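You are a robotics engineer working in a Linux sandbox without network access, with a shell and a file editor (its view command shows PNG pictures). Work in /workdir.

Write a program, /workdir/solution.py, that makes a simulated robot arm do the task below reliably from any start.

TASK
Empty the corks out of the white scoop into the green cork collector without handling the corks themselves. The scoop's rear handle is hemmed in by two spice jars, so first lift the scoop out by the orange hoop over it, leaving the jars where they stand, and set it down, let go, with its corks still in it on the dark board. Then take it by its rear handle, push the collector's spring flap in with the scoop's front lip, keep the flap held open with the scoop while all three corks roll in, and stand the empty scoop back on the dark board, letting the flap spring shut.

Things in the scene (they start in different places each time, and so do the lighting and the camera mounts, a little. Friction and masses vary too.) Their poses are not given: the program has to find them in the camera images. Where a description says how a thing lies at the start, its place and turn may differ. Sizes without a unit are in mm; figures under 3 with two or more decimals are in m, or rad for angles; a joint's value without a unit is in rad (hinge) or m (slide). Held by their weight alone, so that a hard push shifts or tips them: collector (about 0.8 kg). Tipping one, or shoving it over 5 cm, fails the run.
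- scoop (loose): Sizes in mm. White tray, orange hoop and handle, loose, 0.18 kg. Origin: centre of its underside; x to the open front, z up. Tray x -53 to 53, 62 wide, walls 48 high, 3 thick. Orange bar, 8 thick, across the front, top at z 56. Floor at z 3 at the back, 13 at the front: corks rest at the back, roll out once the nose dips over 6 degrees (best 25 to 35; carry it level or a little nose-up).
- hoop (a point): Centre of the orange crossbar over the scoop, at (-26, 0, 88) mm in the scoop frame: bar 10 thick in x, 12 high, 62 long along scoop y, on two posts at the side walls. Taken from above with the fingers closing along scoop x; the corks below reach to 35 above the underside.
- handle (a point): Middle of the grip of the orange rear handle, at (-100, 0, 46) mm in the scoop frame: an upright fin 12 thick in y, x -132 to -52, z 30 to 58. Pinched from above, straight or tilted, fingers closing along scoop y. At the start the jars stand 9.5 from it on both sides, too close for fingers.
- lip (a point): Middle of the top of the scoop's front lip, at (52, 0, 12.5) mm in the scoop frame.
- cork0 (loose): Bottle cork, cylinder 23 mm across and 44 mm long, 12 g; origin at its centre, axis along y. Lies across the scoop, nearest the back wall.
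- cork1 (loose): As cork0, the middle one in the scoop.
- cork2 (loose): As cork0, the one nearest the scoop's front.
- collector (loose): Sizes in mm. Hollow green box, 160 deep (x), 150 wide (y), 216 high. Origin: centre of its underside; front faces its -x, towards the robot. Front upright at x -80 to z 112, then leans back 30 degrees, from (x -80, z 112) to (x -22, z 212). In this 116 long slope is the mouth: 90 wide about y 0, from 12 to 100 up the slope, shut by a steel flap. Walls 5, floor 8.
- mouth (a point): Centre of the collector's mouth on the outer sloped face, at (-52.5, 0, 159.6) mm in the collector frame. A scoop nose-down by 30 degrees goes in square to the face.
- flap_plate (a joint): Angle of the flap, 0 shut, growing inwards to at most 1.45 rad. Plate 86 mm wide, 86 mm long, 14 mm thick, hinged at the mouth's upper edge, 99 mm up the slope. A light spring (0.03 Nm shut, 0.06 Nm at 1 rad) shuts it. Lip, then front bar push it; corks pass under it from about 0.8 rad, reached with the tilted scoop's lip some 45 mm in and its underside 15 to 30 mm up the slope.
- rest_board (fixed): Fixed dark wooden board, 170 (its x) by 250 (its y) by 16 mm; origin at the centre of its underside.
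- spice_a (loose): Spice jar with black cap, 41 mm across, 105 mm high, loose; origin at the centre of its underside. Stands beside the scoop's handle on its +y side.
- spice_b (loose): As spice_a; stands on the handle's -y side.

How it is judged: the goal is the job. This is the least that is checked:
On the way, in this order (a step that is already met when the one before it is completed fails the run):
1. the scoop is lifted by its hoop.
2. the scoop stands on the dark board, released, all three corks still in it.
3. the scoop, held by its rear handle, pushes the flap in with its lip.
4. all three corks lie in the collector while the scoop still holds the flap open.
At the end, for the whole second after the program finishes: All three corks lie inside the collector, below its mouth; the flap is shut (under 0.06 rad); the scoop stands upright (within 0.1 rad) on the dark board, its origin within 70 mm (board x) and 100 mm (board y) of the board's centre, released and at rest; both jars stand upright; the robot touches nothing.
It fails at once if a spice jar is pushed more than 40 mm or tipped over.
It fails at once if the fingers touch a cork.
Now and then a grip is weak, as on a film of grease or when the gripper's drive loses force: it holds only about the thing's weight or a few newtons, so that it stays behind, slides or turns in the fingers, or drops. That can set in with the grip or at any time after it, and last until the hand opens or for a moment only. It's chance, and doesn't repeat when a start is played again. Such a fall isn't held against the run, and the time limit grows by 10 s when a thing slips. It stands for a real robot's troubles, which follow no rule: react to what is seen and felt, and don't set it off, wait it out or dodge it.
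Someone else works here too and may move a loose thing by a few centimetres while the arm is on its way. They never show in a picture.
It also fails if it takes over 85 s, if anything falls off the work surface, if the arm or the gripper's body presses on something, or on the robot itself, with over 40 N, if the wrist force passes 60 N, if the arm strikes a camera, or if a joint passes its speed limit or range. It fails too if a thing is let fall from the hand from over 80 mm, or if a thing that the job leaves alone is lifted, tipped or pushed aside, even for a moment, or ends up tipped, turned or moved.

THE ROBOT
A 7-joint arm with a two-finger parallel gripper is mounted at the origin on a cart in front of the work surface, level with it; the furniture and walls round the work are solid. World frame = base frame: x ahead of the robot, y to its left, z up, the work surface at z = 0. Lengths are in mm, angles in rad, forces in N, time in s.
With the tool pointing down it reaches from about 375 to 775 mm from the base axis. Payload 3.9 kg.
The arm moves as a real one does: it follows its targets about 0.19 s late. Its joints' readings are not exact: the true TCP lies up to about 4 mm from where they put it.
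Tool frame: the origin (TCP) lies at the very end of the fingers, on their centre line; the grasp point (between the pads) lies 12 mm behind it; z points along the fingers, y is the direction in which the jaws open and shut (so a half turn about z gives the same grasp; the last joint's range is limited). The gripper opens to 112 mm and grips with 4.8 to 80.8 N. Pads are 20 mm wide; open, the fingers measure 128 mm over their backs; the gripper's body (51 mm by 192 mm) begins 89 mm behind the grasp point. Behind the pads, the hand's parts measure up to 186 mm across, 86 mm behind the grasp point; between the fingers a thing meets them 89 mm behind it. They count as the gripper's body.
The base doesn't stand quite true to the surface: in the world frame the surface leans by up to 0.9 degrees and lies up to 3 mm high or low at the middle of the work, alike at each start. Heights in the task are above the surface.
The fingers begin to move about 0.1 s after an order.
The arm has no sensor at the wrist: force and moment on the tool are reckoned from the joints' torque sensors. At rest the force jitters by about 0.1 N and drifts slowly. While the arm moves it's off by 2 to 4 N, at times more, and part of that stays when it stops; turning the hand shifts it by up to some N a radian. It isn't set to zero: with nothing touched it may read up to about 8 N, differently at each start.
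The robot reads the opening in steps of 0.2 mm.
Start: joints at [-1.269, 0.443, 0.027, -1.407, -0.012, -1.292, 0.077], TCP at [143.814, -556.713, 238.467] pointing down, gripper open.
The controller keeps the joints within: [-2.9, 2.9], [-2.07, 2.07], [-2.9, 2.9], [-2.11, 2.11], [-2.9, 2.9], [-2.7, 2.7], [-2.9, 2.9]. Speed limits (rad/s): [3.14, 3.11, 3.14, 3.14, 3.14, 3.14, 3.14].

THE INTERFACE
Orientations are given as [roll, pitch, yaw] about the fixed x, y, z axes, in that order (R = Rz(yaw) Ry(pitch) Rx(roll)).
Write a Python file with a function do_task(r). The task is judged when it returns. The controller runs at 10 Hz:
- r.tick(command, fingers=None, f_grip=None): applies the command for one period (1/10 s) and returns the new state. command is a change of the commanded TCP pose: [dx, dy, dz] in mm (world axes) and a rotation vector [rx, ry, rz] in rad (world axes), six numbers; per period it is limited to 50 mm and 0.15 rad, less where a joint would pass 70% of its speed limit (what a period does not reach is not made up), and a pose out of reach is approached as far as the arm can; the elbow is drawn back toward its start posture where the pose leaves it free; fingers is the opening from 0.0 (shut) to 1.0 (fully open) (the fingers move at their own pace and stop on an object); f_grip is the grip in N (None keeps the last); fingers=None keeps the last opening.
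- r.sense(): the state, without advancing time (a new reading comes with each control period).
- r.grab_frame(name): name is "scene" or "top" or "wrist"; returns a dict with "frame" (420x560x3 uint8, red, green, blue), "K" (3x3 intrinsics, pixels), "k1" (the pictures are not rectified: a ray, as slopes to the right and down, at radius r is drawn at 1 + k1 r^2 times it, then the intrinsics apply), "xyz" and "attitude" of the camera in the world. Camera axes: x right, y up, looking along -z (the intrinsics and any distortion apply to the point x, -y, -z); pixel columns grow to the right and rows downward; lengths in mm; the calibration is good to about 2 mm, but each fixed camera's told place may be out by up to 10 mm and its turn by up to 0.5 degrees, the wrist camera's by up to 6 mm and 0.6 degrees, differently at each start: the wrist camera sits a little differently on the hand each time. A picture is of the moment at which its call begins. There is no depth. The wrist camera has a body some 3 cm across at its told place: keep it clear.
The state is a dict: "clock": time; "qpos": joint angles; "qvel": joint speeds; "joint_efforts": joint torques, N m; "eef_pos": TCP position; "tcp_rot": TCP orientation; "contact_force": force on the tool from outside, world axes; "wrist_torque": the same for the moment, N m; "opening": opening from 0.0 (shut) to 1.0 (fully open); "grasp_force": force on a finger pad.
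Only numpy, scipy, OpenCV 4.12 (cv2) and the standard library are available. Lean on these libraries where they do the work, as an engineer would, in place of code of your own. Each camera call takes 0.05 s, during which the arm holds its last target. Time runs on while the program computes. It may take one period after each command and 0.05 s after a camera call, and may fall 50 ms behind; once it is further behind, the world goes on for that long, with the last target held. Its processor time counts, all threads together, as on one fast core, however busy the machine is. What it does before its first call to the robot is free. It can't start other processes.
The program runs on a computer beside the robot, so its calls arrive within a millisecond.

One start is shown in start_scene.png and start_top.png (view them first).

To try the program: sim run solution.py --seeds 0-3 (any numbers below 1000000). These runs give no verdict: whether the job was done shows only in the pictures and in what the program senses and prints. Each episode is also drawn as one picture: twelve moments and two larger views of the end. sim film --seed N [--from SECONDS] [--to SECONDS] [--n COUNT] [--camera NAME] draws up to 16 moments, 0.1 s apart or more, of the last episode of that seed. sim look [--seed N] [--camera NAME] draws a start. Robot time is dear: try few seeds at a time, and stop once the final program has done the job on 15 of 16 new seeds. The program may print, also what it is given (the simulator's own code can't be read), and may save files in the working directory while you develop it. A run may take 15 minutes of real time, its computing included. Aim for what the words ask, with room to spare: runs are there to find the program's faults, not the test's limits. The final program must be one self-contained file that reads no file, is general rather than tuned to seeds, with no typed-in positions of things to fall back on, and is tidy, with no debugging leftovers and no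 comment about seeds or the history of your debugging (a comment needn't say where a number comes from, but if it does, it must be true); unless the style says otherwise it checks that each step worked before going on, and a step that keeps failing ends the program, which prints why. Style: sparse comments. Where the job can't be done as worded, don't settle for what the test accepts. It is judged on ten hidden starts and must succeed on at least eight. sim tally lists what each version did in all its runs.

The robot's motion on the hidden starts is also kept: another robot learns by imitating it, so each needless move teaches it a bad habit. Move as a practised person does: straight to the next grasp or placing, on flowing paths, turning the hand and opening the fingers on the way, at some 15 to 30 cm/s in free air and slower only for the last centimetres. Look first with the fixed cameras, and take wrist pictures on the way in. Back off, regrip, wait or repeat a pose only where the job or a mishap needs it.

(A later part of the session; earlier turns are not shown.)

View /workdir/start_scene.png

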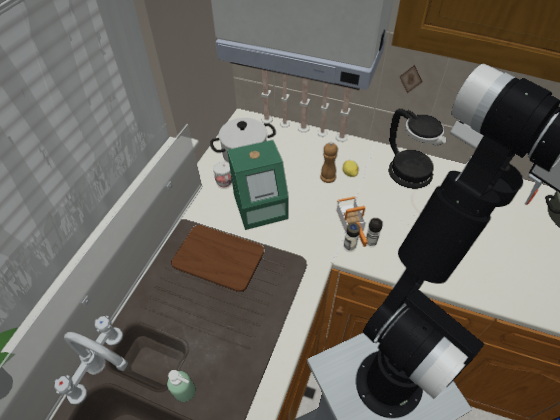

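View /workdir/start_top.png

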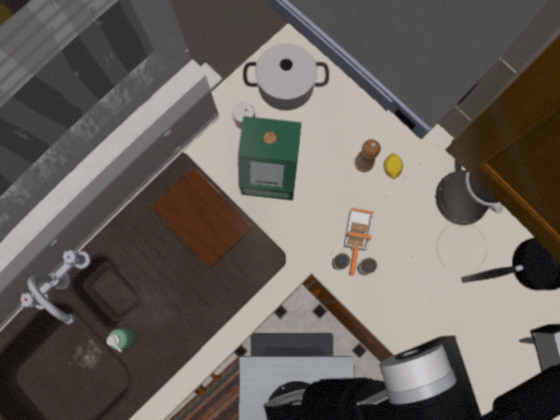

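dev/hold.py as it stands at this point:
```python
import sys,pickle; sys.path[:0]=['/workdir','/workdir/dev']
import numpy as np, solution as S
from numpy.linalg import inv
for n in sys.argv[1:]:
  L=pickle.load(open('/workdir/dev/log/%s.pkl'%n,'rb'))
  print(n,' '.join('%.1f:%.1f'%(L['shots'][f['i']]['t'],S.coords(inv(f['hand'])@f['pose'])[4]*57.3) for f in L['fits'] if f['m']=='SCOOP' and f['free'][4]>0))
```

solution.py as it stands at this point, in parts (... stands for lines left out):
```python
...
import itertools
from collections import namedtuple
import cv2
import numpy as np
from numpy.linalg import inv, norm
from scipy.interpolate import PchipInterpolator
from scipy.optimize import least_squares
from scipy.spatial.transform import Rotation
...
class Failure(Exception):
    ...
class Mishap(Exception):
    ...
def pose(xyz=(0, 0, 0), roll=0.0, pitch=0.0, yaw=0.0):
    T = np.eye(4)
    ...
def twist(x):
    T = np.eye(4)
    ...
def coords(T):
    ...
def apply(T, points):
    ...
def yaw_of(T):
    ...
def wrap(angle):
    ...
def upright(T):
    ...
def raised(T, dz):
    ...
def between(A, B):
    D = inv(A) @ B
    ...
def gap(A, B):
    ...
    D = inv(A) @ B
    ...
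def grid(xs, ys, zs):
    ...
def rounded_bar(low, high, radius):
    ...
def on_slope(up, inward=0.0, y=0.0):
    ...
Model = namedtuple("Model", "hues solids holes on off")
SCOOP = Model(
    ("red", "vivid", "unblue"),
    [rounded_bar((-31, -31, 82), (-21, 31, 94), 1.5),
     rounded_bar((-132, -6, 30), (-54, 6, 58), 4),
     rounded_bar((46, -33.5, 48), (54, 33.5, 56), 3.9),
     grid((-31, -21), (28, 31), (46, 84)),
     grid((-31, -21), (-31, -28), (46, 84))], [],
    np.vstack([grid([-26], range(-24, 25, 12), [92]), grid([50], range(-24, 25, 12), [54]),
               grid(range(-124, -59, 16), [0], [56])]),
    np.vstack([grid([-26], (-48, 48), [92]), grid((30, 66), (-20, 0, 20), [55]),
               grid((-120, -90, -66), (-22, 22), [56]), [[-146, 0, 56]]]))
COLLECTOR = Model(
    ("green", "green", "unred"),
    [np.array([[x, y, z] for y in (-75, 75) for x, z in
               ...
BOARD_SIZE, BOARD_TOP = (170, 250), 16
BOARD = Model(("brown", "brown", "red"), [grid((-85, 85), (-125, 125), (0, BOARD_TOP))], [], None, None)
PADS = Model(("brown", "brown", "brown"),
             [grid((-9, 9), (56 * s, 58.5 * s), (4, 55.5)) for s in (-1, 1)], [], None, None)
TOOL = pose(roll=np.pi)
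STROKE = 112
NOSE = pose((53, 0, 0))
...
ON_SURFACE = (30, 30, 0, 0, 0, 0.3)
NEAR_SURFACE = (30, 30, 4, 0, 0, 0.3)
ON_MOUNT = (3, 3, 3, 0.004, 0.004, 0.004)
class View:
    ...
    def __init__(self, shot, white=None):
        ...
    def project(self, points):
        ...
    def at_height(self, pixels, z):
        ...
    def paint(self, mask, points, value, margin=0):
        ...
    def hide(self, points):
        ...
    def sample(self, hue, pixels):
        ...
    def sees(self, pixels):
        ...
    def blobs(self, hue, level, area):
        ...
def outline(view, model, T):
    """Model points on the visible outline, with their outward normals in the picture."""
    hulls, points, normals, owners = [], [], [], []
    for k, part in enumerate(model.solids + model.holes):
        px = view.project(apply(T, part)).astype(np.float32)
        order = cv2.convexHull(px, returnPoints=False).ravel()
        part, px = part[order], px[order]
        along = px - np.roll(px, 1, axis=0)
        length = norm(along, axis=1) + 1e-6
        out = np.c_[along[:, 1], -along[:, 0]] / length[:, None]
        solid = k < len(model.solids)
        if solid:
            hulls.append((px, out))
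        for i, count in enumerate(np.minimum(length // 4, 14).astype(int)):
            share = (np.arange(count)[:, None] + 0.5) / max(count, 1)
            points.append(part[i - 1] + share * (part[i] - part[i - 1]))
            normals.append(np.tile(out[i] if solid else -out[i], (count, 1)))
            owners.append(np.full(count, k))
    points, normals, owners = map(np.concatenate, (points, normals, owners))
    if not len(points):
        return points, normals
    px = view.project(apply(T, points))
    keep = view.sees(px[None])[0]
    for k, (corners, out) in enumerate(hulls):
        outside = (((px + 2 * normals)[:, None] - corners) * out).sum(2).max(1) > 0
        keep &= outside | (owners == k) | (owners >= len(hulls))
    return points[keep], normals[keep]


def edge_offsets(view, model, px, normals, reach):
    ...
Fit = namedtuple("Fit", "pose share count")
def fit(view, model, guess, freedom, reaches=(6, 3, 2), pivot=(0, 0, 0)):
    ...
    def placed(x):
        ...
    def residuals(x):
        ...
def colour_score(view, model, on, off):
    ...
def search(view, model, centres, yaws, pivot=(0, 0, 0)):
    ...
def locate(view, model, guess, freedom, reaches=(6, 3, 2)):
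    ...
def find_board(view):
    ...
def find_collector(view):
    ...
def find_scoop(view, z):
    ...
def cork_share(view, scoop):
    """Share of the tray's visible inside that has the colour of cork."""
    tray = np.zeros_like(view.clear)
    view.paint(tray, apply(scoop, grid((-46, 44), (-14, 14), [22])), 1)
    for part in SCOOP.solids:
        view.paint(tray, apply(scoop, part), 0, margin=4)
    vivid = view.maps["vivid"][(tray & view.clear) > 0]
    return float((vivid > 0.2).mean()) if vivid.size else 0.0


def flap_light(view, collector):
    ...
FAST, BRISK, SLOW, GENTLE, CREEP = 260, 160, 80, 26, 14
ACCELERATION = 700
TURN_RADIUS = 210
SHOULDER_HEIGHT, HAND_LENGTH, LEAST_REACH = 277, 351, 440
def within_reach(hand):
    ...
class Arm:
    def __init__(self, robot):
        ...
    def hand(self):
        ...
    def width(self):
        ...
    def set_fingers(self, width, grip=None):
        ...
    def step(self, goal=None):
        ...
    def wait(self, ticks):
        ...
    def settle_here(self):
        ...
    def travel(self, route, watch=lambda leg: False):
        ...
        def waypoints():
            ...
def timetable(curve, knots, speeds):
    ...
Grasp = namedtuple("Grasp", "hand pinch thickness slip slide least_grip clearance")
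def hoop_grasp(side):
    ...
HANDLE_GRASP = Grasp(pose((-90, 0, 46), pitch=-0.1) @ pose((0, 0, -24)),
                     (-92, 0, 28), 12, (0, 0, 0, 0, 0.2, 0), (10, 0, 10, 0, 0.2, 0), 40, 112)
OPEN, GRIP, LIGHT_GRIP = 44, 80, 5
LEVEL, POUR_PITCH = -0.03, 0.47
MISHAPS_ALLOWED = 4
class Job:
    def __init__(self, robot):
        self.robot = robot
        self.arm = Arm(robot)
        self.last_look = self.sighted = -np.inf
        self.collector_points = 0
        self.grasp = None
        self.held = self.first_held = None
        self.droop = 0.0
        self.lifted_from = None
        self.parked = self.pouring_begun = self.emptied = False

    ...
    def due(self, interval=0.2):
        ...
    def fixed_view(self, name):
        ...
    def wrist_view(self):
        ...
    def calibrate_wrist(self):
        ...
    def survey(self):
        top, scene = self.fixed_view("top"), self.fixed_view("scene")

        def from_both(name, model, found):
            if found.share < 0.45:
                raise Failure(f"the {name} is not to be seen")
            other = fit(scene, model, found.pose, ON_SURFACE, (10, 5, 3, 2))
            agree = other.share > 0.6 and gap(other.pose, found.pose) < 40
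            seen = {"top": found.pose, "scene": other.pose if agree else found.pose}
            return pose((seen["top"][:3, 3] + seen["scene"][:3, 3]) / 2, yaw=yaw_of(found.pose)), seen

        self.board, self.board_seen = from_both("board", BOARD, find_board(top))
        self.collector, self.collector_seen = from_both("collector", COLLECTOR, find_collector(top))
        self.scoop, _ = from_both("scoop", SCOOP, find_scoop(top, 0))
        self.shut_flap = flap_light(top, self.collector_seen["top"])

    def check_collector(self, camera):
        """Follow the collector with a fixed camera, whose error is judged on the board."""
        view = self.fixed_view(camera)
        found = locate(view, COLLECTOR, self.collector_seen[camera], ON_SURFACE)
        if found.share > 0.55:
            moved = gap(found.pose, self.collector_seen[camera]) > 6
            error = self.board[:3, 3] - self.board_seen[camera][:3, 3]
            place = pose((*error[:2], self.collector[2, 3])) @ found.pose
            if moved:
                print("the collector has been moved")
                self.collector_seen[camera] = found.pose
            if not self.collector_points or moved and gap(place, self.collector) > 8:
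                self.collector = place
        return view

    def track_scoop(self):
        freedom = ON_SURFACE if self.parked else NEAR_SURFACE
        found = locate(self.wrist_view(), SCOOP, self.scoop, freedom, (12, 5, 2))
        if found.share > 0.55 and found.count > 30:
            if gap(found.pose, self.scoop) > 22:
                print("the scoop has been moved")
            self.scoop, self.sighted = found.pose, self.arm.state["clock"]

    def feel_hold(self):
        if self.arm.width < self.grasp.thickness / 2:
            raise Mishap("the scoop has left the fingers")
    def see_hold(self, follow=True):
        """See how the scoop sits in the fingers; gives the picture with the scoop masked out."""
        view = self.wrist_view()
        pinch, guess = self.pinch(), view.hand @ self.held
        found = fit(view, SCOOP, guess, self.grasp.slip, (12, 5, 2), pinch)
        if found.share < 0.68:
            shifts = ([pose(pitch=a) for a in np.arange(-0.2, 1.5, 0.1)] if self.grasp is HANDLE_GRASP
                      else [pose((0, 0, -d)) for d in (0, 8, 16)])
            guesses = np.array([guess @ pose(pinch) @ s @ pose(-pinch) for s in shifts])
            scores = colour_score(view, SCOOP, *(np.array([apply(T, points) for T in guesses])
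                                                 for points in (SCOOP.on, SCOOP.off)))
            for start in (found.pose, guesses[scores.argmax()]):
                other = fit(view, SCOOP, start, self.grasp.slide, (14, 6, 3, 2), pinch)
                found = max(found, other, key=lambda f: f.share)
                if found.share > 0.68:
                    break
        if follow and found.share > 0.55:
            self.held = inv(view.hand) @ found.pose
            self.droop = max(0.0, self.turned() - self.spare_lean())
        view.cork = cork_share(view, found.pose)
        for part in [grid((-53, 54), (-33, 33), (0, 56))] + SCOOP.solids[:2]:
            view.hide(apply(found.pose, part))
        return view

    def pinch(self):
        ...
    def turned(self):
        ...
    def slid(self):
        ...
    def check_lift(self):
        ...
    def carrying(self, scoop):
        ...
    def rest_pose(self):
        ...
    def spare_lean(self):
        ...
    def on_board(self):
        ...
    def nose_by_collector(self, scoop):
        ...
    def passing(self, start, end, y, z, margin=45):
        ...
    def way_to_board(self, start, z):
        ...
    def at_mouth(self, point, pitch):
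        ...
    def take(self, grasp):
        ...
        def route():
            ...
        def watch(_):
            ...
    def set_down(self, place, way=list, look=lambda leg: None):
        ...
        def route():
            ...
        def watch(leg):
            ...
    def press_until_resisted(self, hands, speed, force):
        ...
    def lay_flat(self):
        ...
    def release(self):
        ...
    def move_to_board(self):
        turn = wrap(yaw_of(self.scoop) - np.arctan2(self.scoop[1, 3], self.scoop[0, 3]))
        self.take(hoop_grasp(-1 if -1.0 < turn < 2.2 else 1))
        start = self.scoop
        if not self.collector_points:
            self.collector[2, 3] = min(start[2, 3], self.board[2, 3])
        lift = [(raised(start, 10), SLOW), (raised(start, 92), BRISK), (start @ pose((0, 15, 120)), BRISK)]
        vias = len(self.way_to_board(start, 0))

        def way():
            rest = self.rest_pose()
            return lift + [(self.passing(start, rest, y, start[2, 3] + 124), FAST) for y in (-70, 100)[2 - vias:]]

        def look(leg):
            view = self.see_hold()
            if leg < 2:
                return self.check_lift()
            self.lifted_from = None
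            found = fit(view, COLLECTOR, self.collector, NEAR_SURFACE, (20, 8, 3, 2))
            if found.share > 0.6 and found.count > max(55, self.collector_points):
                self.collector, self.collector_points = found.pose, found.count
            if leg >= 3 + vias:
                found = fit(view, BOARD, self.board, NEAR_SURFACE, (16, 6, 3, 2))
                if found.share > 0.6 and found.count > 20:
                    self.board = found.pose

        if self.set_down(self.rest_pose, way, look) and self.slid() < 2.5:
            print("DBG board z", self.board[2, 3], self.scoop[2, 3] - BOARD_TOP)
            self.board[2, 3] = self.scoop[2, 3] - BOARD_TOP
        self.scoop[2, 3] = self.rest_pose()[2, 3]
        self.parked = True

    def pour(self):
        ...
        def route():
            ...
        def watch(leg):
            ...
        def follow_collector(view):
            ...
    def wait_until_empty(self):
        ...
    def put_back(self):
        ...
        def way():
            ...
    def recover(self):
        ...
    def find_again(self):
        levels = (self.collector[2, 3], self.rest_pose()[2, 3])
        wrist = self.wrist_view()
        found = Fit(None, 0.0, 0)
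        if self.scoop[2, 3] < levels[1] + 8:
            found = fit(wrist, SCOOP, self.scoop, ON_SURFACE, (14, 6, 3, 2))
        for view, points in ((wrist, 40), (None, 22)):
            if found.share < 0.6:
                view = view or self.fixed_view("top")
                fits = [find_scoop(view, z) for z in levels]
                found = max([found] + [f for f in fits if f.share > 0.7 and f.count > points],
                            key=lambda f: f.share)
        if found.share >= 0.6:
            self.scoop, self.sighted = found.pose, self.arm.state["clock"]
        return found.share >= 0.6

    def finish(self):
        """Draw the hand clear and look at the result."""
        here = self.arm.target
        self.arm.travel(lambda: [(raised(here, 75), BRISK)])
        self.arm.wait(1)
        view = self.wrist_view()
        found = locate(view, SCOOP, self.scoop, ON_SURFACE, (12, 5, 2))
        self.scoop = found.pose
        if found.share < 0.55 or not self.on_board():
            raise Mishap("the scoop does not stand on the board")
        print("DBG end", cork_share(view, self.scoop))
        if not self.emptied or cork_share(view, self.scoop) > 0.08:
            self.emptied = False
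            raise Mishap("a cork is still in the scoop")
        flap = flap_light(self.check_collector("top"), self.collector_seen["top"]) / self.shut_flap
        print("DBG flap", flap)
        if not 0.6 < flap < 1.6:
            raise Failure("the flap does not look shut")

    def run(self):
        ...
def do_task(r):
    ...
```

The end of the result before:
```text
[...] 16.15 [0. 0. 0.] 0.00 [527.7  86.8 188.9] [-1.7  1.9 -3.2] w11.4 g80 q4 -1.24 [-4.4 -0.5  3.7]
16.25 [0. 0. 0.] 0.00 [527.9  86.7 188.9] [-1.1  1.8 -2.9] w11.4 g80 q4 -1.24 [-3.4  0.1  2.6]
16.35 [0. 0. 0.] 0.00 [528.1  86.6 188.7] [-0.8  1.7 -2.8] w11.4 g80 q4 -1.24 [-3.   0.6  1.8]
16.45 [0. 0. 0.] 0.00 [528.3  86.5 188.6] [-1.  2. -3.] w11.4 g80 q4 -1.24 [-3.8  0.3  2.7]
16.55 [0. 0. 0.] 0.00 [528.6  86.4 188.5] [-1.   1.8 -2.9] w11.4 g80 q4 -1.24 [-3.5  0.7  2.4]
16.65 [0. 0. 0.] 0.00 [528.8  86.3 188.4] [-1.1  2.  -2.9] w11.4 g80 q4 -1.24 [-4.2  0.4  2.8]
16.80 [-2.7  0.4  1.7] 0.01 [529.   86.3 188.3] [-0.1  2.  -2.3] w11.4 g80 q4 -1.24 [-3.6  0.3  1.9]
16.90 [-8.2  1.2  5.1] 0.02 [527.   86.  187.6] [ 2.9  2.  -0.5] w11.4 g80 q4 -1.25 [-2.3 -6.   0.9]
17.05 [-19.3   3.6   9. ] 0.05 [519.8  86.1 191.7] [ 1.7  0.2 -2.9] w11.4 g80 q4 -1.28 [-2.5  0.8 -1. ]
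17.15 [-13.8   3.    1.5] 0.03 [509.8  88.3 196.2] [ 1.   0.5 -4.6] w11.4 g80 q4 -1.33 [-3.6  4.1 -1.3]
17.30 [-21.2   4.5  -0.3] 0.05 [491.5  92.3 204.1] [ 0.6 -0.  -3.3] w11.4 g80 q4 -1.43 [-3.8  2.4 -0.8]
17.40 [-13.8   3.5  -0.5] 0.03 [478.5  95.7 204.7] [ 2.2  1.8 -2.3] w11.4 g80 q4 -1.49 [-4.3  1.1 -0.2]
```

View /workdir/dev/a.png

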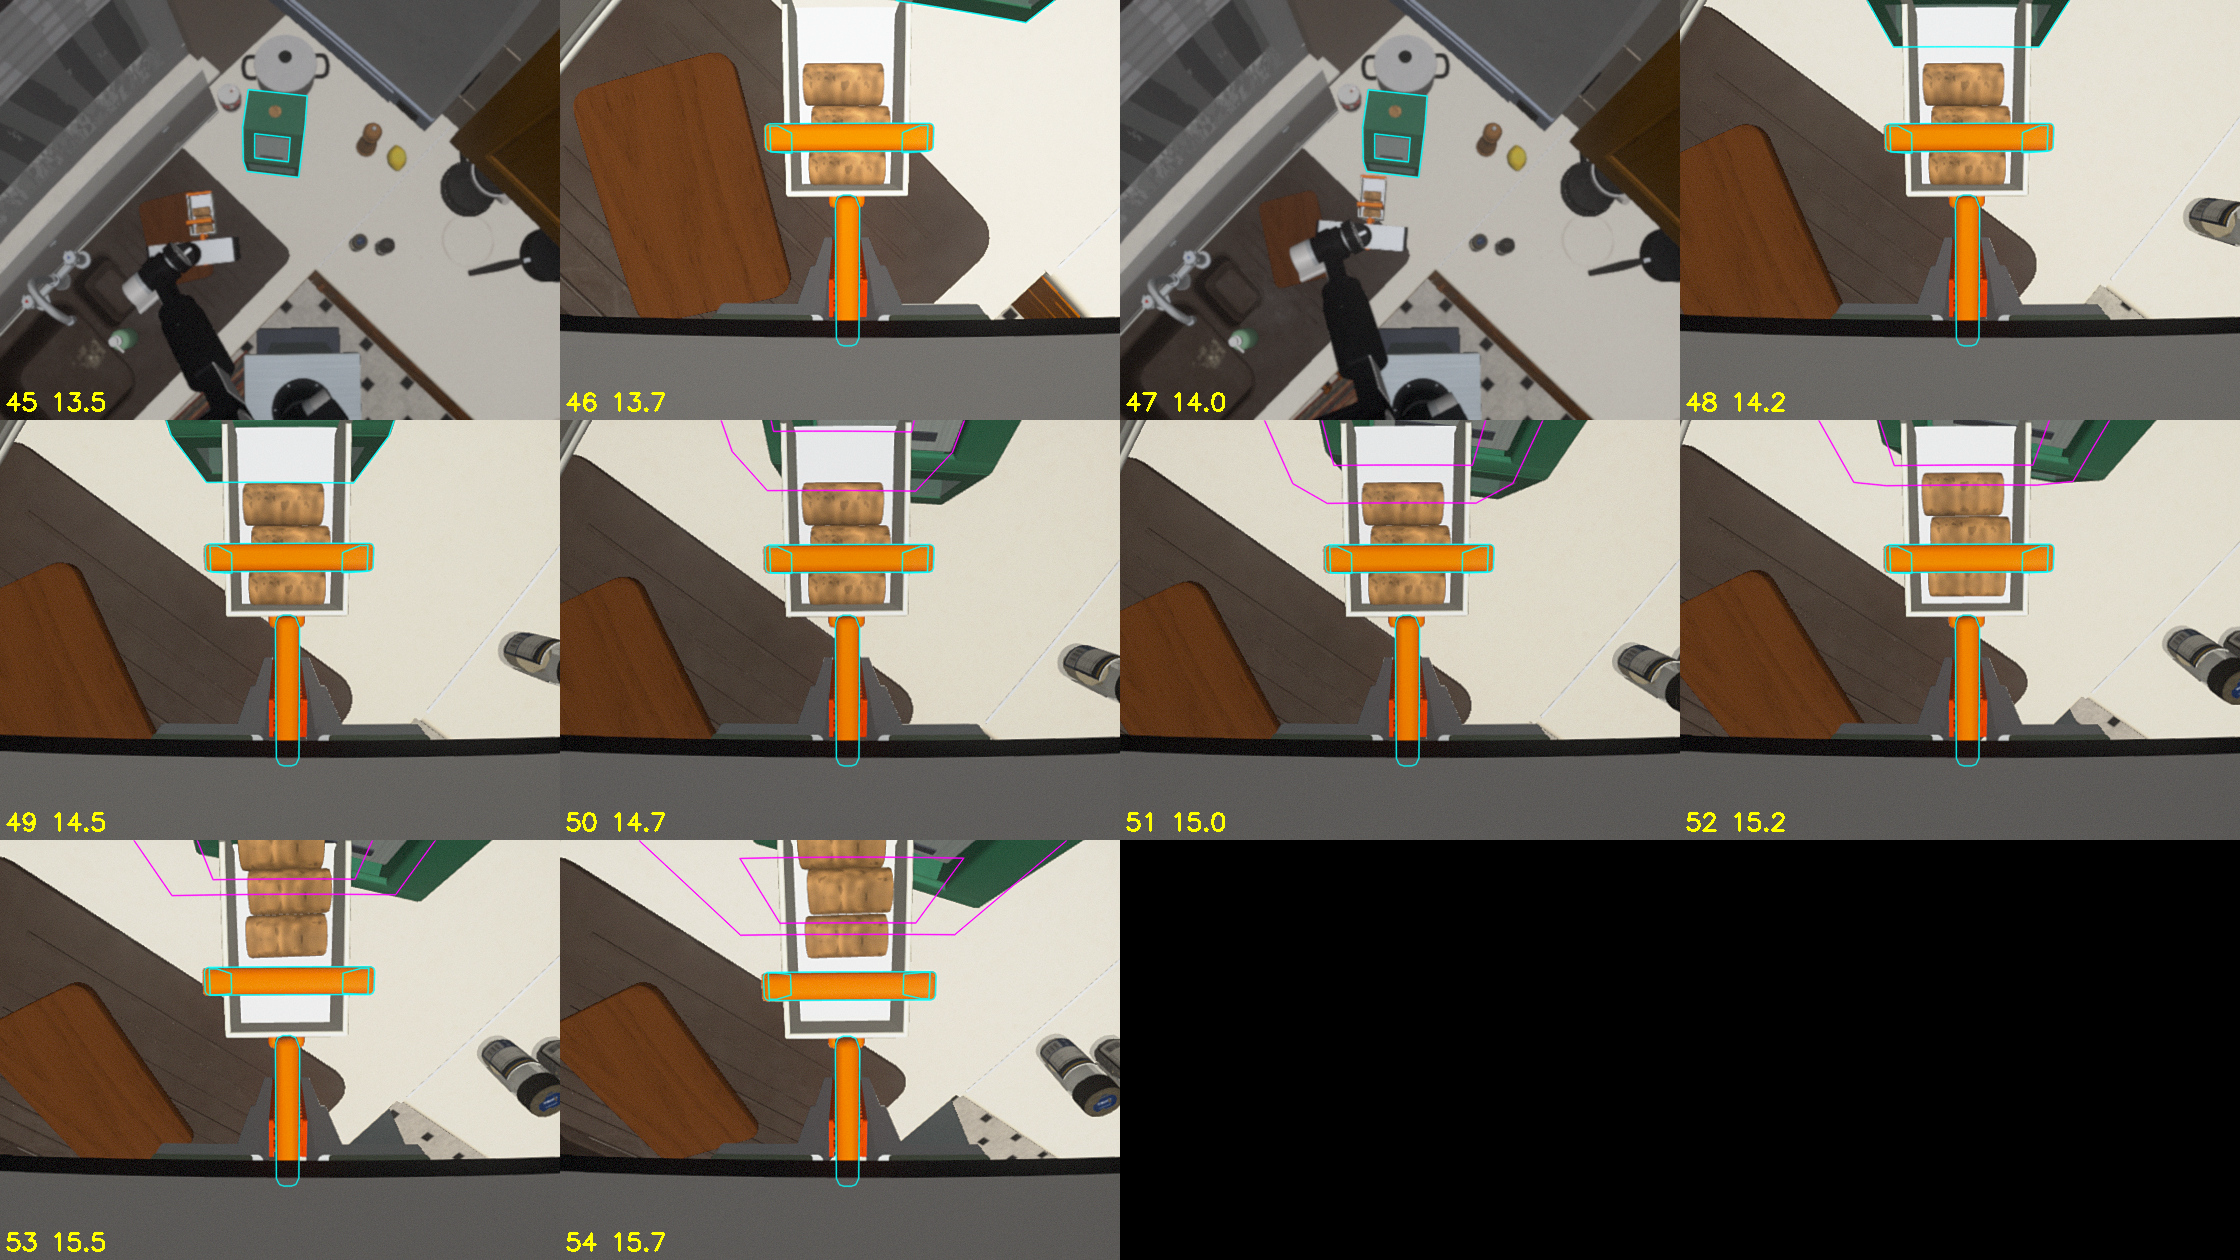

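```bash
cd /workdir && cat > dev/stat.py <<'E'
import sys,pickle,glob; sys.path[:0]=['/workdir','/workdir/dev']
import numpy as np, cv2, solution as S
from numpy.linalg import inv
np.set_printoptions(precision=2,suppress=True,linewidth=200)
c=lambda T:(S.coords(T)*[1,1,1,57.3,57.3,57.3])[[0,1,2,5]]
def share(view,scoop,lv):
    tray=np.zeros_like(view.clear); view.paint(tray,S.apply(scoop,S.grid((-46,44),(-14,14),[22])),1)
    for p in S.SCOOP.solids: view.paint(tray,S.apply(scoop,p),0,margin=4)
    v=view.maps['vivid'][(tray&view.clear)>0]; return np.array([(v>l).mean() for l in lv])
for n in sorted(glob.glob('dev/log/*.pkl')):
  L=pickle.load(open(n,'rb')); F=L['fits']; nm=lambda f:L['shots'][f['i']]['name']
  for g in L['shots']:
    if g['frame'].ndim!=3: g['frame']=cv2.imdecode(g['frame'],1)
  w=S.View(L['shots'][0]).white; w=w*230/w.max()
  def V(f):
    v=S.View(L['shots'][f['i']],w); v.T=f['T']; v.clear=np.unpackbits(f['clear']).reshape(420,560); return v
  cl=[f for f in F if f['m']=='SCOOP' and f['hand'] is not None and f['free'][0]==30 and L['shots'][f['i']]['state']['opening']<.15]
  print(n)
  if len(cl)<2: continue
  lv=(.08,.12,.16,.2)
  last=[f for f in F if f['m']=='SCOOP'][-1]
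  print('  closure',[ '%.2f'%f['share'] for f in cl],share(V(cl[-1]),cl[-1]['pose'],lv),'end',share(V(last),last['pose'],lv))
  b=[f for f in F if f['m']=='BOARD']; bw=[f for f in b if nm(f)=='wrist' and f['share']>.6 and f['count']>20]
  wc=[f for f in F if f['m']=='COLLECTOR' and nm(f)=='wrist' and f['free'][2]==0]
  g=[f for f in wc if f['free'][1] and f['share']>.8]
  if g and bw:
    top=[f for f in F if f['m']=='COLLECTOR' and nm(f)=='top' and f['i']<g[-1]['i'] and f['share']>.55][-1]
    print('  top+board err',c(top['pose'])+c(bw[-1]['pose'])*[1,1,0,0]-c(b[0]['pose'])*[1,1,0,0]-c(g[-1]['pose']),'top share %.2f'%top['share'])
    print('  wrist coll',' '.join('%.2f/%d'%(f['share'],f['count']) for f in wc))
    t0=L['shots'][g[-1]['i']]['t']; T=[t[3] for t in L['ticks'] if t0-.8<t[3]['clock']<t0+2]
    f=np.array([t['contact_force'] for t in T]); print('  dF max %.1f'%np.linalg.norm(f-np.median(f[:5],0),axis=1).max())
    pe=[f for f in F if f['m']=='SCOOP' and t0+1<L['shots'][f['i']]['t']<t0+2]
    for f in pe[:3]: print('    pour',share(V(f),f['pose'],lv))
E
mv dev/stat.py dev/stats1.py; python3 dev/stats1.py; python3 dev/show.py 8173813249 fp 10.4 12.9
```

View /workdir/dev/a.png

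```text
dev/log/7577226545.pkl
  closure ['0.89', '0.84'] [0.62 0.62 0.62 0.62] end [0.25 0.25 0.25 0.25]
dev/log/7590528939.pkl
dev/log/7727135828.pkl
  closure ['0.88', '0.83', '0.82'] [0.63 0.62 0.62 0.62] end [0. 0. 0. 0.]
  top+board err [-4.16 -3.31  6.72  0.21] top share 0.99
  wrist coll 1.00/21 1.00/23 1.00/13 1.00/26 0.86/25 0.74/23 0.48/15 0.75/15 0.81/21 0.67/22
  dF max 3.0
    pour [0.1  0.09 0.09 0.09]
    pour [0. 0. 0. 0.]
dev/log/7792610057.pkl
  closure ['0.89', '0.85', '0.76'] [0.63 0.63 0.63 0.63] end [0. 0. 0. 0.]
  top+board err [-4.3  -3.25  6.7  -0.1 ] top share 1.00
  wrist coll 1.00/21 1.00/21 0.00/0 1.00/24 0.86/25 0.74/23 0.52/15 0.71/15 0.84/21 0.75/24
  dF max 3.0
    pour [0. 0. 0. 0.]
    pour [0. 0. 0. 0.]
dev/log/7871051218.pkl
  closure ['0.88', '0.86', '0.84'] [0.63 0.62 0.62 0.62] end [0. 0. 0. 0.]
  top+board err [-4.16 -3.32  6.68  0.23] top share 0.97
  wrist coll 1.00/22 1.00/21 0.00/0 1.00/25 0.86/25 0.77/24 0.67/20 0.76/16 0.85/22 0.67/22
  dF max 2.4
    pour [0. 0. 0. 0.]
    pour [0. 0. 0. 0.]
dev/log/7930945363.pkl
  closure ['0.88', '0.84'] [0.63 0.62 0.62 0.62] end [0. 0. 0. 0.]
  top+board err [-4.05 -3.31  6.84 -0.03] top share 0.99
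  wrist coll 1.00/22 1.00/21 0.00/0 1.00/25 0.86/25 0.74/23 0.53/16 0.71/15 0.76/19 0.73/24
  dF max 3.5
    pour [0. 0. 0. 0.]
    pour [0. 0. 0. 0.]
dev/log/8000346119.pkl
dev/log/8004341962.pkl
dev/log/8162574669.pkl
  closure ['0.90', '0.86'] [0.62 0.62 0.62 0.59] end [0. 0. 0. 0.]
  top+board err [-7.2  -4.21  1.79 -0.71] top share 1.00
  wrist coll 1.00/12 0.95/20 0.92/11 0.96/23 0.97/28 1.00/31 1.00/30 1.00/18 1.00/22 1.00/29
  dF max 4.0
    pour [0. 0. 0. 0.]
    pour [0. 0. 0. 0.]
dev/log/8173813249.pkl
  closure ['0.89', '0.56'] [0.64 0.63 0.63 0.63] end [0. 0. 0. 0.]
  top+board err [-5.51 -2.44 12.64 -3.89] top share 1.00
  wrist coll 0.86/12 1.00/17 0.95/21 0.90/28 0.75/24 0.53/16 0.45/14 0.71/17 0.39/12 0.29/10
  dF max 5.0
    pour [0.55 0.55 0.55 0.54]
    pour [0.55 0.55 0.55 0.54]
    pour [0. 0. 0. 0.]
dev/log/8175460791.pkl
  closure ['0.89', '0.88', '0.87'] [0.62 0.62 0.6  0.45] end [0. 0. 0. 0.]
  top+board err [-2.29 -1.97  1.12 -0.51] top share 1.00
  wrist coll 0.00/0 0.59/13 1.00/26 0.86/19 0.96/27 0.94/29 0.91/29 1.00/30 1.00/22 1.00/29
  dF max 2.8
    pour [0.25 0.25 0.24 0.24]
    pour [0. 0. 0. 0.]
dev/log/8215972507.pkl
  closure ['0.92', '0.92', '0.91', '0.87'] [0. 0. 0. 0.] end [0. 0. 0. 0.]
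  top+board err [-4.17 -5.32  0.9  -0.58] top share 1.00
  wrist coll 0.00/0 0.94/15 0.95/21 0.96/26 0.07/2 0.07/2 0.13/4 0.05/1 0.03/1 0.00/0 0.00/0 1.00/15 1.00/24 0.93/28 0.93/28 0.84/26 0.95/21 0.96/25 0.82/28
  dF max 2.2
    pour [0. 0. 0. 0.]
    pour [0. 0. 0. 0.]
31 10.43 wrist SCOOP 0.76 77 [494.5 289.4  17.8   0.    0.   19.2] [  53.2   27.3 -114.1    3.5    6.4   21.1]
32 10.68 wrist SCOOP 0.81 84 [495.  289.3  17.8   0.    0.   19.1] [  71.     7.9 -101.1    1.     6.4    5.6]
33 10.93 wrist SCOOP 0.79 87 [495.4 288.8  17.8   0.    0.   18.8] [ 76.2  -1.6 -76.   -0.2   6.4   0.4]
34 11.18 wrist SCOOP 0.69 73 [495.3 289.3  17.8   0.    0.   19. ] [ 81.5  -0.3 -46.8  -0.1   6.1   0.1]
34 11.18 wrist SCOOP 0.69 73 [495.3 289.3  17.8   0.    0.   19. ] [ 81.5  -0.3 -46.8  -0.1   6.1   0.1]
35 11.43 top COLLE 1.00 92 [677.2  26.4   0.    0.    0.  -15.7] 
36 11.68 wrist SCOOP 0.56 41 [494.9 288.7  17.8   0.    0.   19.5] [ 86.5   0.9 -31.    0.2   5.7   0.5]
37 11.83 wrist SCOOP 0.64 47 [495.2 288.8  17.6   0.    0.2  19.4] [ 86.4   0.9 -31.3   0.2   5.9   0.5]
37 11.83 wrist SCOOP 0.61 48 [489.5 286.8   9.8   0.    4.1  19.4] [ 79.6   0.9 -38.4   0.2   9.8   0.5]
37 11.83 wrist SCOOP 0.60 48 [489.4 286.7  10.    0.    4.2  19.4] [ 79.5   0.9 -38.3   0.2   9.9   0.5]
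38 12.03 wrist SCOOP 0.81 58 [496.  290.   18.3   0.1   0.4  19.5] [ 86.1   0.9 -31.9   0.2   6.3   0.5]
39 12.18 wrist SCOOP 0.79 57 [494.8 288.9  18.4   0.    0.7  19.5] [ 86.1   0.9 -31.9   0.2   6.3   0.5]
40 12.33 wrist SCOOP 0.81 58 [494.2 288.1  21.9  -0.    0.6  19.5] [ 86.1   0.9 -31.9   0.2   6.3   0.5]
41 12.48 wrist SCOOP 0.68 49 [494.7 288.2  28.2  -0.    0.2  19.5] [ 86.1   0.9 -31.9   0.2   6.3   0.5]
42 12.63 wrist SCOOP 0.81 58 [494.8 288.2  35.6  -0.   -0.2  19.5] [ 86.1   0.9 -31.9   0.2   6.3   0.5]
43 12.88 top COLLE 1.00 92 [677.2  26.4   0.    0.    0.  -15.8]
```

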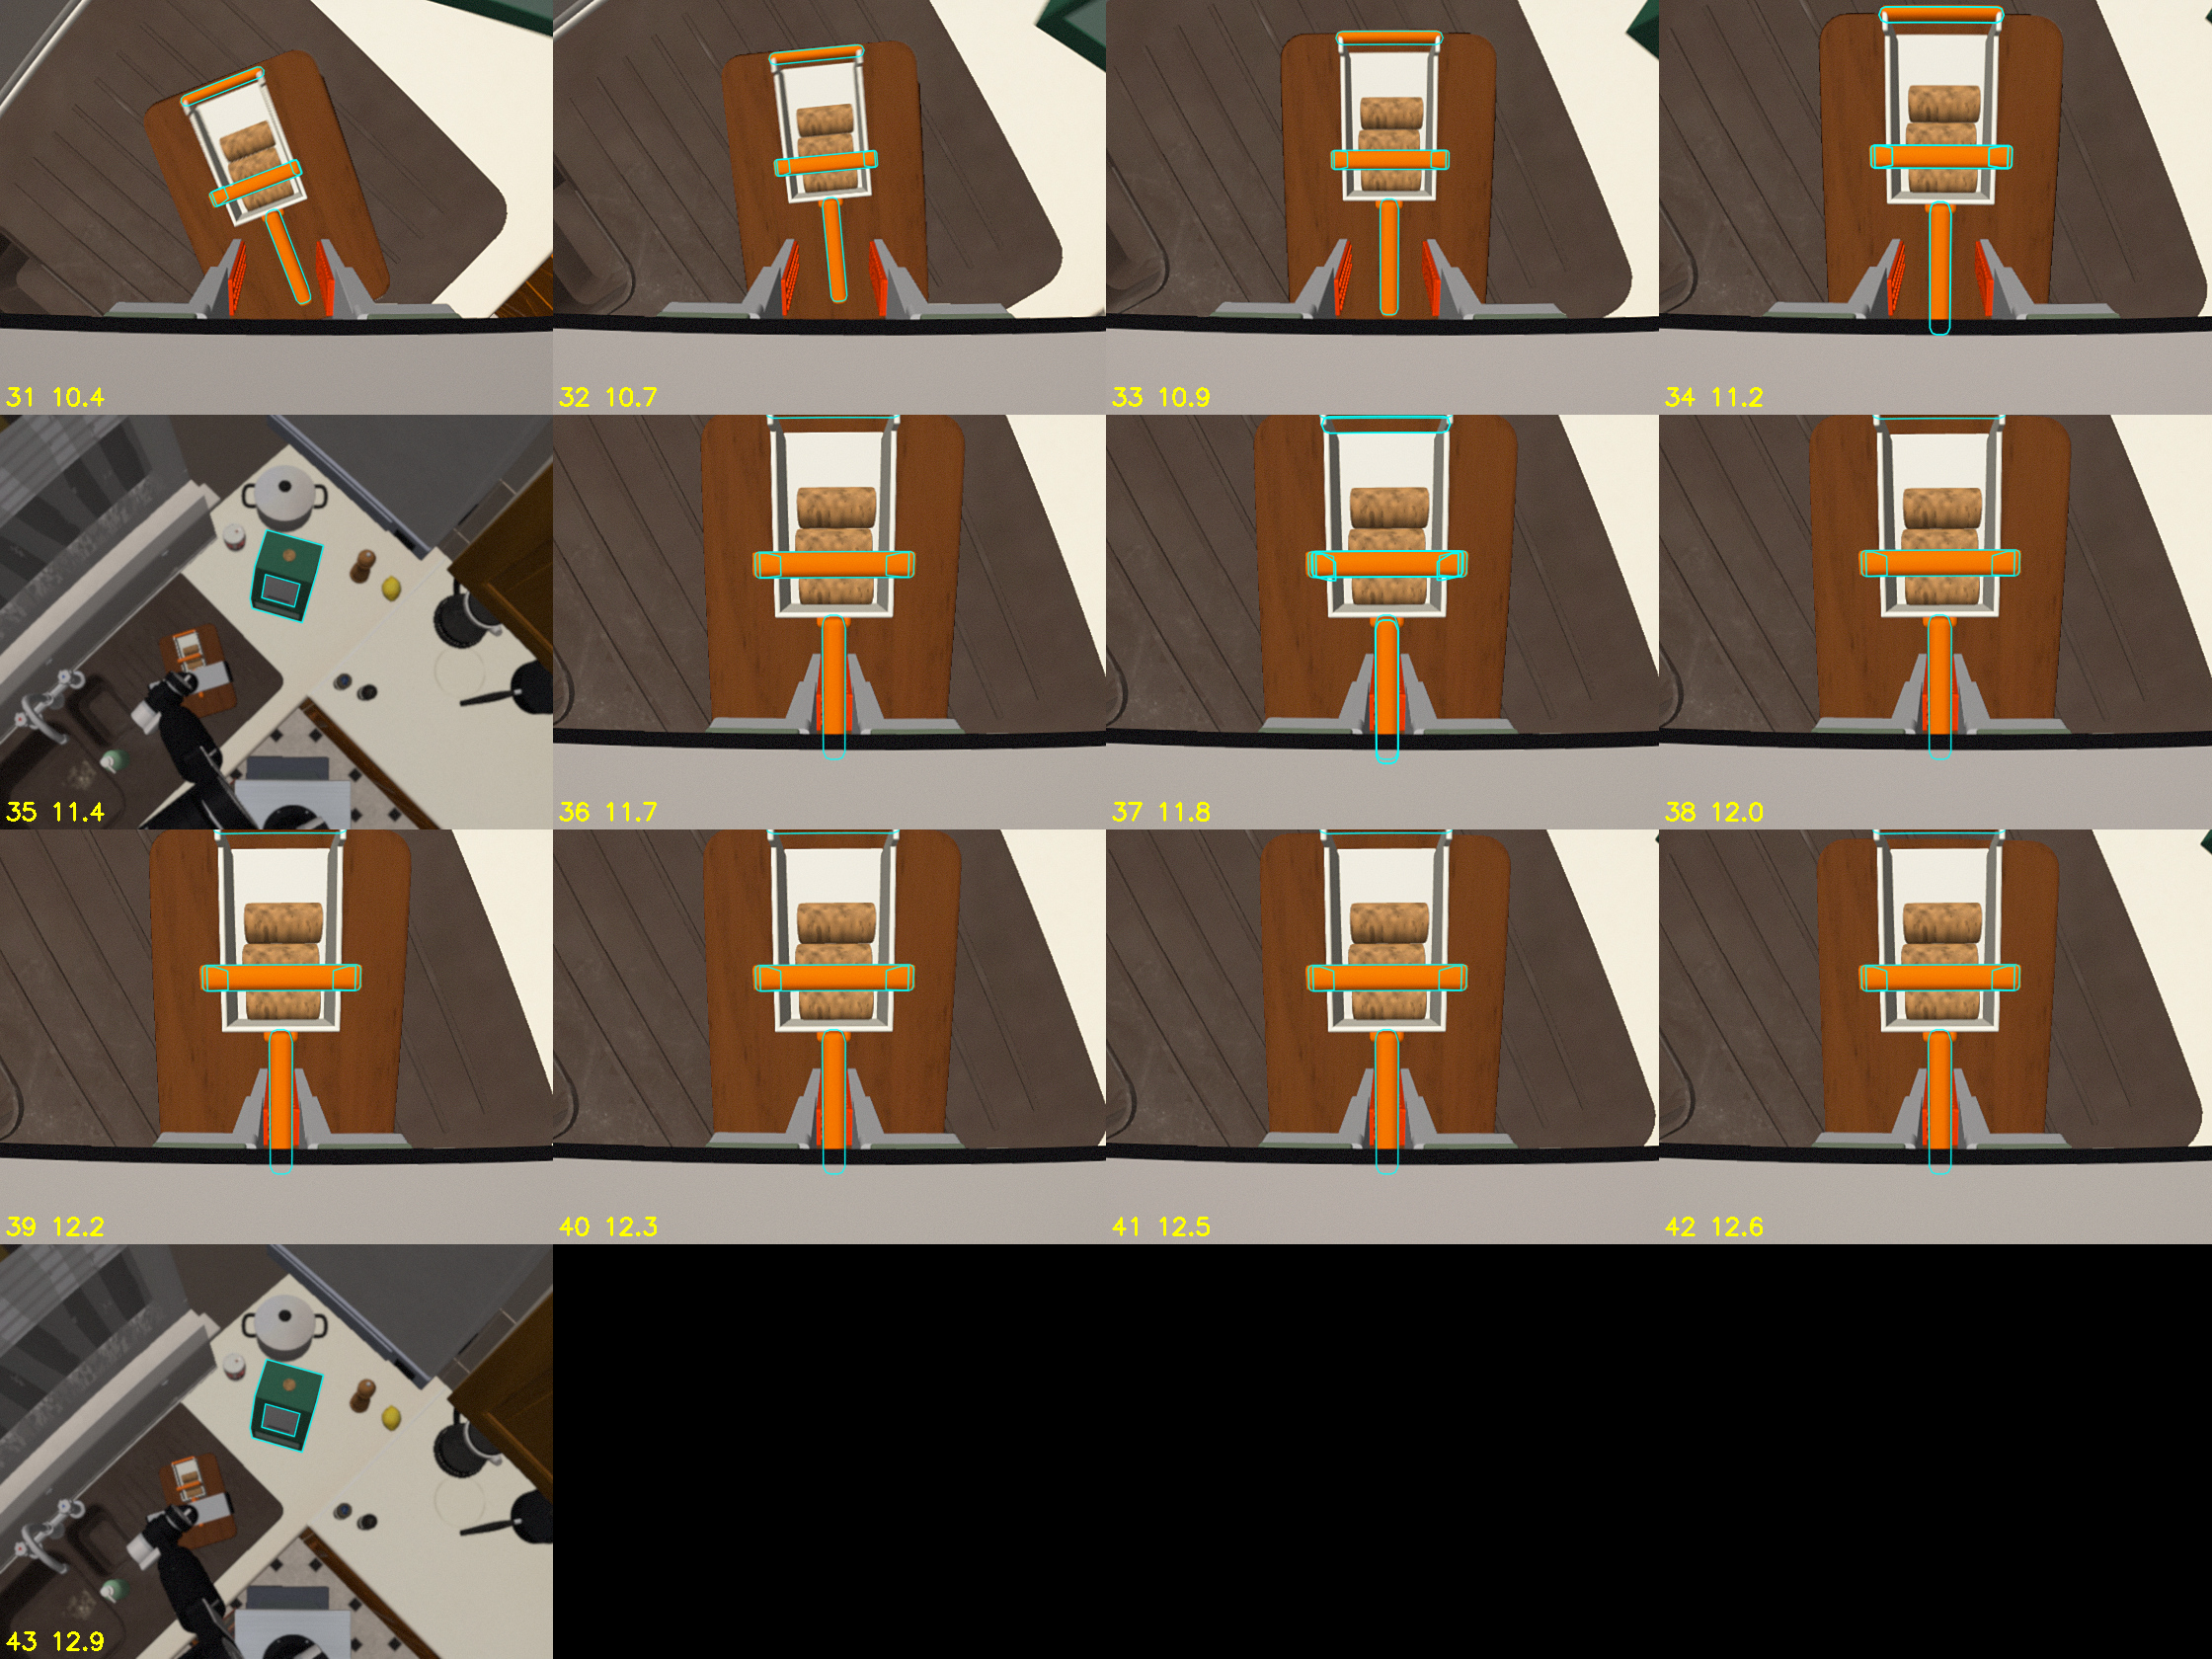

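```bash
cd /workdir && cp solution.py dev/v18.py && cat > dev/ed.py <<'E'
s=open('solution.py').read()
def rep(a,b):
    global s
    assert s.count(a)==1,(s.count(a),a)
    s=s.replace(a,b)
rep("    keep = view.sees(px[None])[0]\n","    keep = view.sees(np.array([px - 2 * normals, px + 2 * normals])).all(0)\n")
rep("(vivid > 0.2).mean()","(vivid > 0.13).mean()")
rep("""        self.collector_points = 0
        self.grasp = None""","""        self.collector_sighted = False
        self.grasp = None""")
rep("self.parked = self.pouring_begun = self.emptied = False","self.parked = self.tipped = self.broken_off = self.emptied = False")
rep("""        self.shut_flap = flap""","""        self.first_place = self.scoop[:3, 3]
        self.shut_flap = flap""")
rep('''    def check_collector(self, camera):''','''    def surface_height(self, T):
        """Between the heights found at the scoop's first place and at the board."""
        along = self.board[:3, 3] - self.first_place
        share = (T[:2, 3] - self.first_place[:2]) @ along[:2] / (along[:2] @ along[:2])
        return self.first_place[2] + np.clip(share, 0, 1) * along[2]

    def check_collector(self, camera):''')
rep("pose((*error[:2], self.collector[2, 3])) @ found.pose","pose((*error[:2], self.surface_height(found.pose))) @ found.pose")
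rep("if not self.collector_points or moved and","if not self.collector_sighted or moved and")
rep("""            self.scoop, self.sighted = found.pose, self.arm.state["clock"]

    def feel_hold""","""            self.scoop, self.sighted = found.pose, self.arm.state["clock"]
            if self.held is None:
                self.first_place = self.scoop[:3, 3]

    def feel_hold""")
rep("""                found = max(found, other, key=lambda f: f.share)
""","""                if other.share > found.share + 0.1:
                    found = other
""")
rep("""        if not self.collector_points:
            self.collector[2, 3] = min(start[2, 3], self.board[2, 3])
""","")
rep("""            found = fit(view, COLLECTOR, self.collector, NEAR_SURFACE, (20, 8, 3, 2))
            if found.share > 0.6 and found.count > max(55, self.collector_points):
                self.collector, self.collector_points = found.pose, found.count
""","")
rep("""            print("DBG board z", self.board[2, 3], self.scoop[2, 3] - BOARD_TOP)
""","")
rep("""        print("DBG end", cork_share(view, self.scoop))
""","")
rep("""        print("DBG flap", flap)
""","")
open('solution.py','w').write(s)
E
python3 dev/ed.py && cat > dev/lost.py <<'E'
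import sys,pickle,glob; sys.path[:0]=['/workdir','/workdir/dev']
import numpy as np, cv2, solution as S
from numpy.linalg import inv
np.set_printoptions(precision=2,suppress=True,linewidth=220)
rng=np.random.default_rng(0)
for n,z in (('7930945363',6.0),('8162574669',1),('8173813249',12),('8175460791',0),('8215972507',1.3)):
  L=pickle.load(open('dev/log/%s.pkl'%n,'rb')); F=L['fits']; nm=lambda f:L['shots'][f['i']]['name']
  for g in L['shots']: g['frame']=cv2.imdecode(g['frame'],1)
  w=S.View(L['shots'][0]).white; w=w*230/w.max()
  def V(f):
    v=S.View(L['shots'][f['i']],w); v.T=f['T']; v.clear=np.unpackbits(f['clear']).reshape(420,560); return v
  sc=[f for f in F if f['m']=='SCOOP' and f['hand'] is not None]
  r=np.array([(f['share'],f['count'],*S.fit(V(f),S.SCOOP,f['pose'],f['free'],(3,2))[1:]) for f in sc])
  print(n,'scoop old/new min share',r[:,0].min(),r[:,2].min(),'mean',r.mean(0),'min count',r[:,3].min())
  for f in [f for f in F if f['m']=='COLLECTOR' and nm(f)=='wrist' and f['free'][2]==0][-8:]:
    v=V(f); M=S.COLLECTOR._replace(holes=[])
    o=S.fit(v,M,S.raised(f['pose'],z),S.ON_SURFACE,(14,5,2))
    res=[]
    for k in range(24):
      a=rng.uniform(0,6.28) if k>3 else k*np.pi/2; d=rng.uniform(15,40); G=o.pose@S.pose((d*np.cos(a),d*np.sin(a),0),yaw=rng.uniform(-.25,.25)*(k>3))
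      p=S.fit(v,M,G,S.ON_SURFACE,(14,5,2)); res.append((p.share,p.count,S.gap(p.pose,o.pose),len(S.outline(v,M,G)[0]),S.gap(p.pose,G)))
    res=np.array(res); bad=res[res[:,2]>5]
    print('  %.1f'%L['shots'][f['i']]['t'],'%.2f/%d'%o[1:],S.coords(o.pose)[[0,1,5]]*[1,1,57.3],'converged',(res[:,2]<=5).sum(),'bad shares',np.sort(bad[:,0])[-5:],'min expected',res[:,3].min())
E
python3 dev/lost.py
```

```text
7930945363 scoop old/new min share 0.0 0.3333333333333333 mean [ 0.83 59.51  0.83 59.13] min count 7.0
  13.6 0.00/0 [715.21  97.36  11.08] converged 0 bad shares [0.   0.   0.39 0.47 0.48] min expected 0.0
  13.9 1.00/24 [710.71  98.65   9.01] converged 1 bad shares [0.79 0.81 0.82 0.88 0.95] min expected 0.0
  14.1 1.00/29 [710.29  99.7   10.61] converged 2 bad shares [0.62 0.65 0.67 0.73 0.79] min expected 7.0
  14.4 1.00/32 [710.04  99.63  10.55] converged 1 bad shares [0.5  0.55 0.56 0.61 0.62] min expected 11.0
  14.6 1.00/32 [709.5   99.55  10.79] converged 2 bad shares [0.48 0.53 0.54 0.62 0.64] min expected 18.0
  14.9 1.00/20 [708.69  99.26  10.85] converged 2 bad shares [0.39 0.41 0.48 0.5  0.73] min expected 16.0
  15.1 0.92/22 [709.13  99.01  10.51] converged 1 bad shares [0.27 0.29 0.31 0.33 0.36] min expected 14.0
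  15.4 0.87/27 [709.1   98.83  11.2 ] converged 0 bad shares [0.37 0.43 0.44 0.45 0.54] min expected 14.0
8162574669 scoop old/new min share 0.0 0.0 mean [ 0.86 58.93  0.87 58.68] min count 0.0
  13.9 0.00/0 [671.07  61.1   -9.57] converged 0 bad shares [0.21 0.23 0.29 0.35 0.42] min expected 0.0
  14.2 1.00/21 [670.88  60.18 -10.88] converged 1 bad shares [0.46 0.48 0.88 1.   1.  ] min expected 5.0
  14.4 1.00/28 [670.46  60.41 -10.53] converged 2 bad shares [0.62 0.71 0.77 0.84 0.87] min expected 4.0
  14.7 1.00/30 [670.21  60.43 -10.4 ] converged 1 bad shares [0.59 0.61 0.62 0.64 0.67] min expected 16.0
  14.9 1.00/28 [669.9   60.64 -10.04] converged 4 bad shares [0.41 0.44 0.48 0.55 0.57] min expected 17.0
  15.2 1.00/18 [669.03  60.7   -9.94] converged 2 bad shares [0.31 0.32 0.33 0.48 0.55] min expected 11.0
  15.4 1.00/22 [669.39  60.5   -9.98] converged 1 bad shares [0.25 0.25 0.27 0.33 0.43] min expected 3.0
  15.7 1.00/29 [673.34  59.53  -9.87] converged 2 bad shares [0.27 0.36 0.46 0.5  0.56] min expected 11.0
8173813249 scoop old/new min share 0.16363636363636364 0.0 mean [ 0.77 56.48  0.81 54.56] min count 0.0
  13.9 1.00/20 [694.06  30.52 -15.95] converged 5 bad shares [0.61 0.86 0.95 1.   1.  ] min expected 4.0
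  14.1 1.00/31 [693.08  31.68 -15.18] converged 1 bad shares [0.65 0.67 0.7  0.75 0.77] min expected 10.0
  14.4 1.00/31 [693.24  32.26 -15.33] converged 3 bad shares [0.5  0.52 0.57 0.57 0.75] min expected 6.0
  14.6 1.00/31 [692.75  32.25 -15.32] converged 2 bad shares [0.44 0.44 0.48 0.54 0.55] min expected 18.0
  14.9 1.00/31 [691.77  32.45 -15.18] converged 0 bad shares [0.41 0.43 0.44 0.46 0.64] min expected 16.0
  15.1 0.91/20 [692.    32.47 -14.46] converged 2 bad shares [0.35 0.35 0.38 0.41 0.44] min expected 11.0
  15.4 0.89/25 [692.09  32.01 -14.37] converged 2 bad shares [0.45 0.47 0.47 0.59 0.6 ] min expected 8.0
  15.6 0.83/30 [691.02  31.69 -14.75] converged 0 bad shares [0.44 0.45 0.47 0.48 0.48] min expected 21.0
8175460791 scoop old/new min share 0.7205882352941176 0.7444444444444445 mean [ 0.87 60.54  0.87 60.38] min count 14.0
  17.4 1.00/26 [686.23   7.87  13.53] converged 10 bad shares [0.53 0.65 0.67 0.72 0.72] min expected 18.0
  17.9 0.90/18 [684.     8.51  12.35] converged 0 bad shares [0.   0.35 0.53 0.83 0.94] min expected 0.0
  18.2 0.93/26 [683.38   8.78  13.07] converged 5 bad shares [0.08 0.24 0.62 0.64 0.71] min expected 8.0
  18.4 0.87/26 [683.13   8.69  12.8 ] converged 5 bad shares [0.14 0.2  0.24 0.31 0.47] min expected 15.0
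  18.7 1.00/31 [682.79   8.73  13.05] converged 4 bad shares [0.33 0.45 0.46 0.48 0.62] min expected 14.0
  18.9 1.00/30 [682.03   8.75  13.35] converged 4 bad shares [0.35 0.36 0.41 0.42 0.48] min expected 11.0
  19.2 1.00/22 [681.45   8.57  13.45] converged 7 bad shares [0.13 0.21 0.22 0.38 0.44] min expected 11.0
  19.4 1.00/29 [681.41   8.47  13.36] converged 0 bad shares [0.26 0.35 0.36 0.37 0.4 ] min expected 12.0
8215972507 scoop old/new min share 0.06870229007633588 0.05343511450381679 mean [ 0.72 48.88  0.73 48.99] min count 7.0
  32.0 1.00/14 [764.46  27.55 -25.42] converged 1 bad shares [0.32 0.33 0.33 0.39 0.42] min expected 0.0
  32.2 1.00/23 [763.82  27.62 -25.52] converged 2 bad shares [0.69 0.71 0.83 0.87 0.93] min expected 8.0
  32.5 1.00/28 [763.52  27.48 -25.67] converged 6 bad shares [0.44 0.57 0.62 0.67 0.82] min expected 10.0
  32.7 1.00/30 [763.28  27.53 -25.47] converged 3 bad shares [0.32 0.42 0.43 0.45 0.5 ] min expected 17.0
  33.0 1.00/29 [762.82  27.54 -25.46] converged 5 bad shares [0.3  0.38 0.41 0.53 0.53] min expected 17.0
  33.2 1.00/20 [762.22  27.72 -25.25] converged 2 bad shares [0.29 0.31 0.35 0.36 0.41] min expected 14.0
  33.5 1.00/26 [762.15  27.48 -25.33] converged 3 bad shares [0.36 0.36 0.38 0.39 0.39] min expected 12.0
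  33.7 0.89/31 [761.95  27.23 -25.27] converged 3 bad shares [0.18 0.24 0.32 0.41 0.48] min expected 19.0
```

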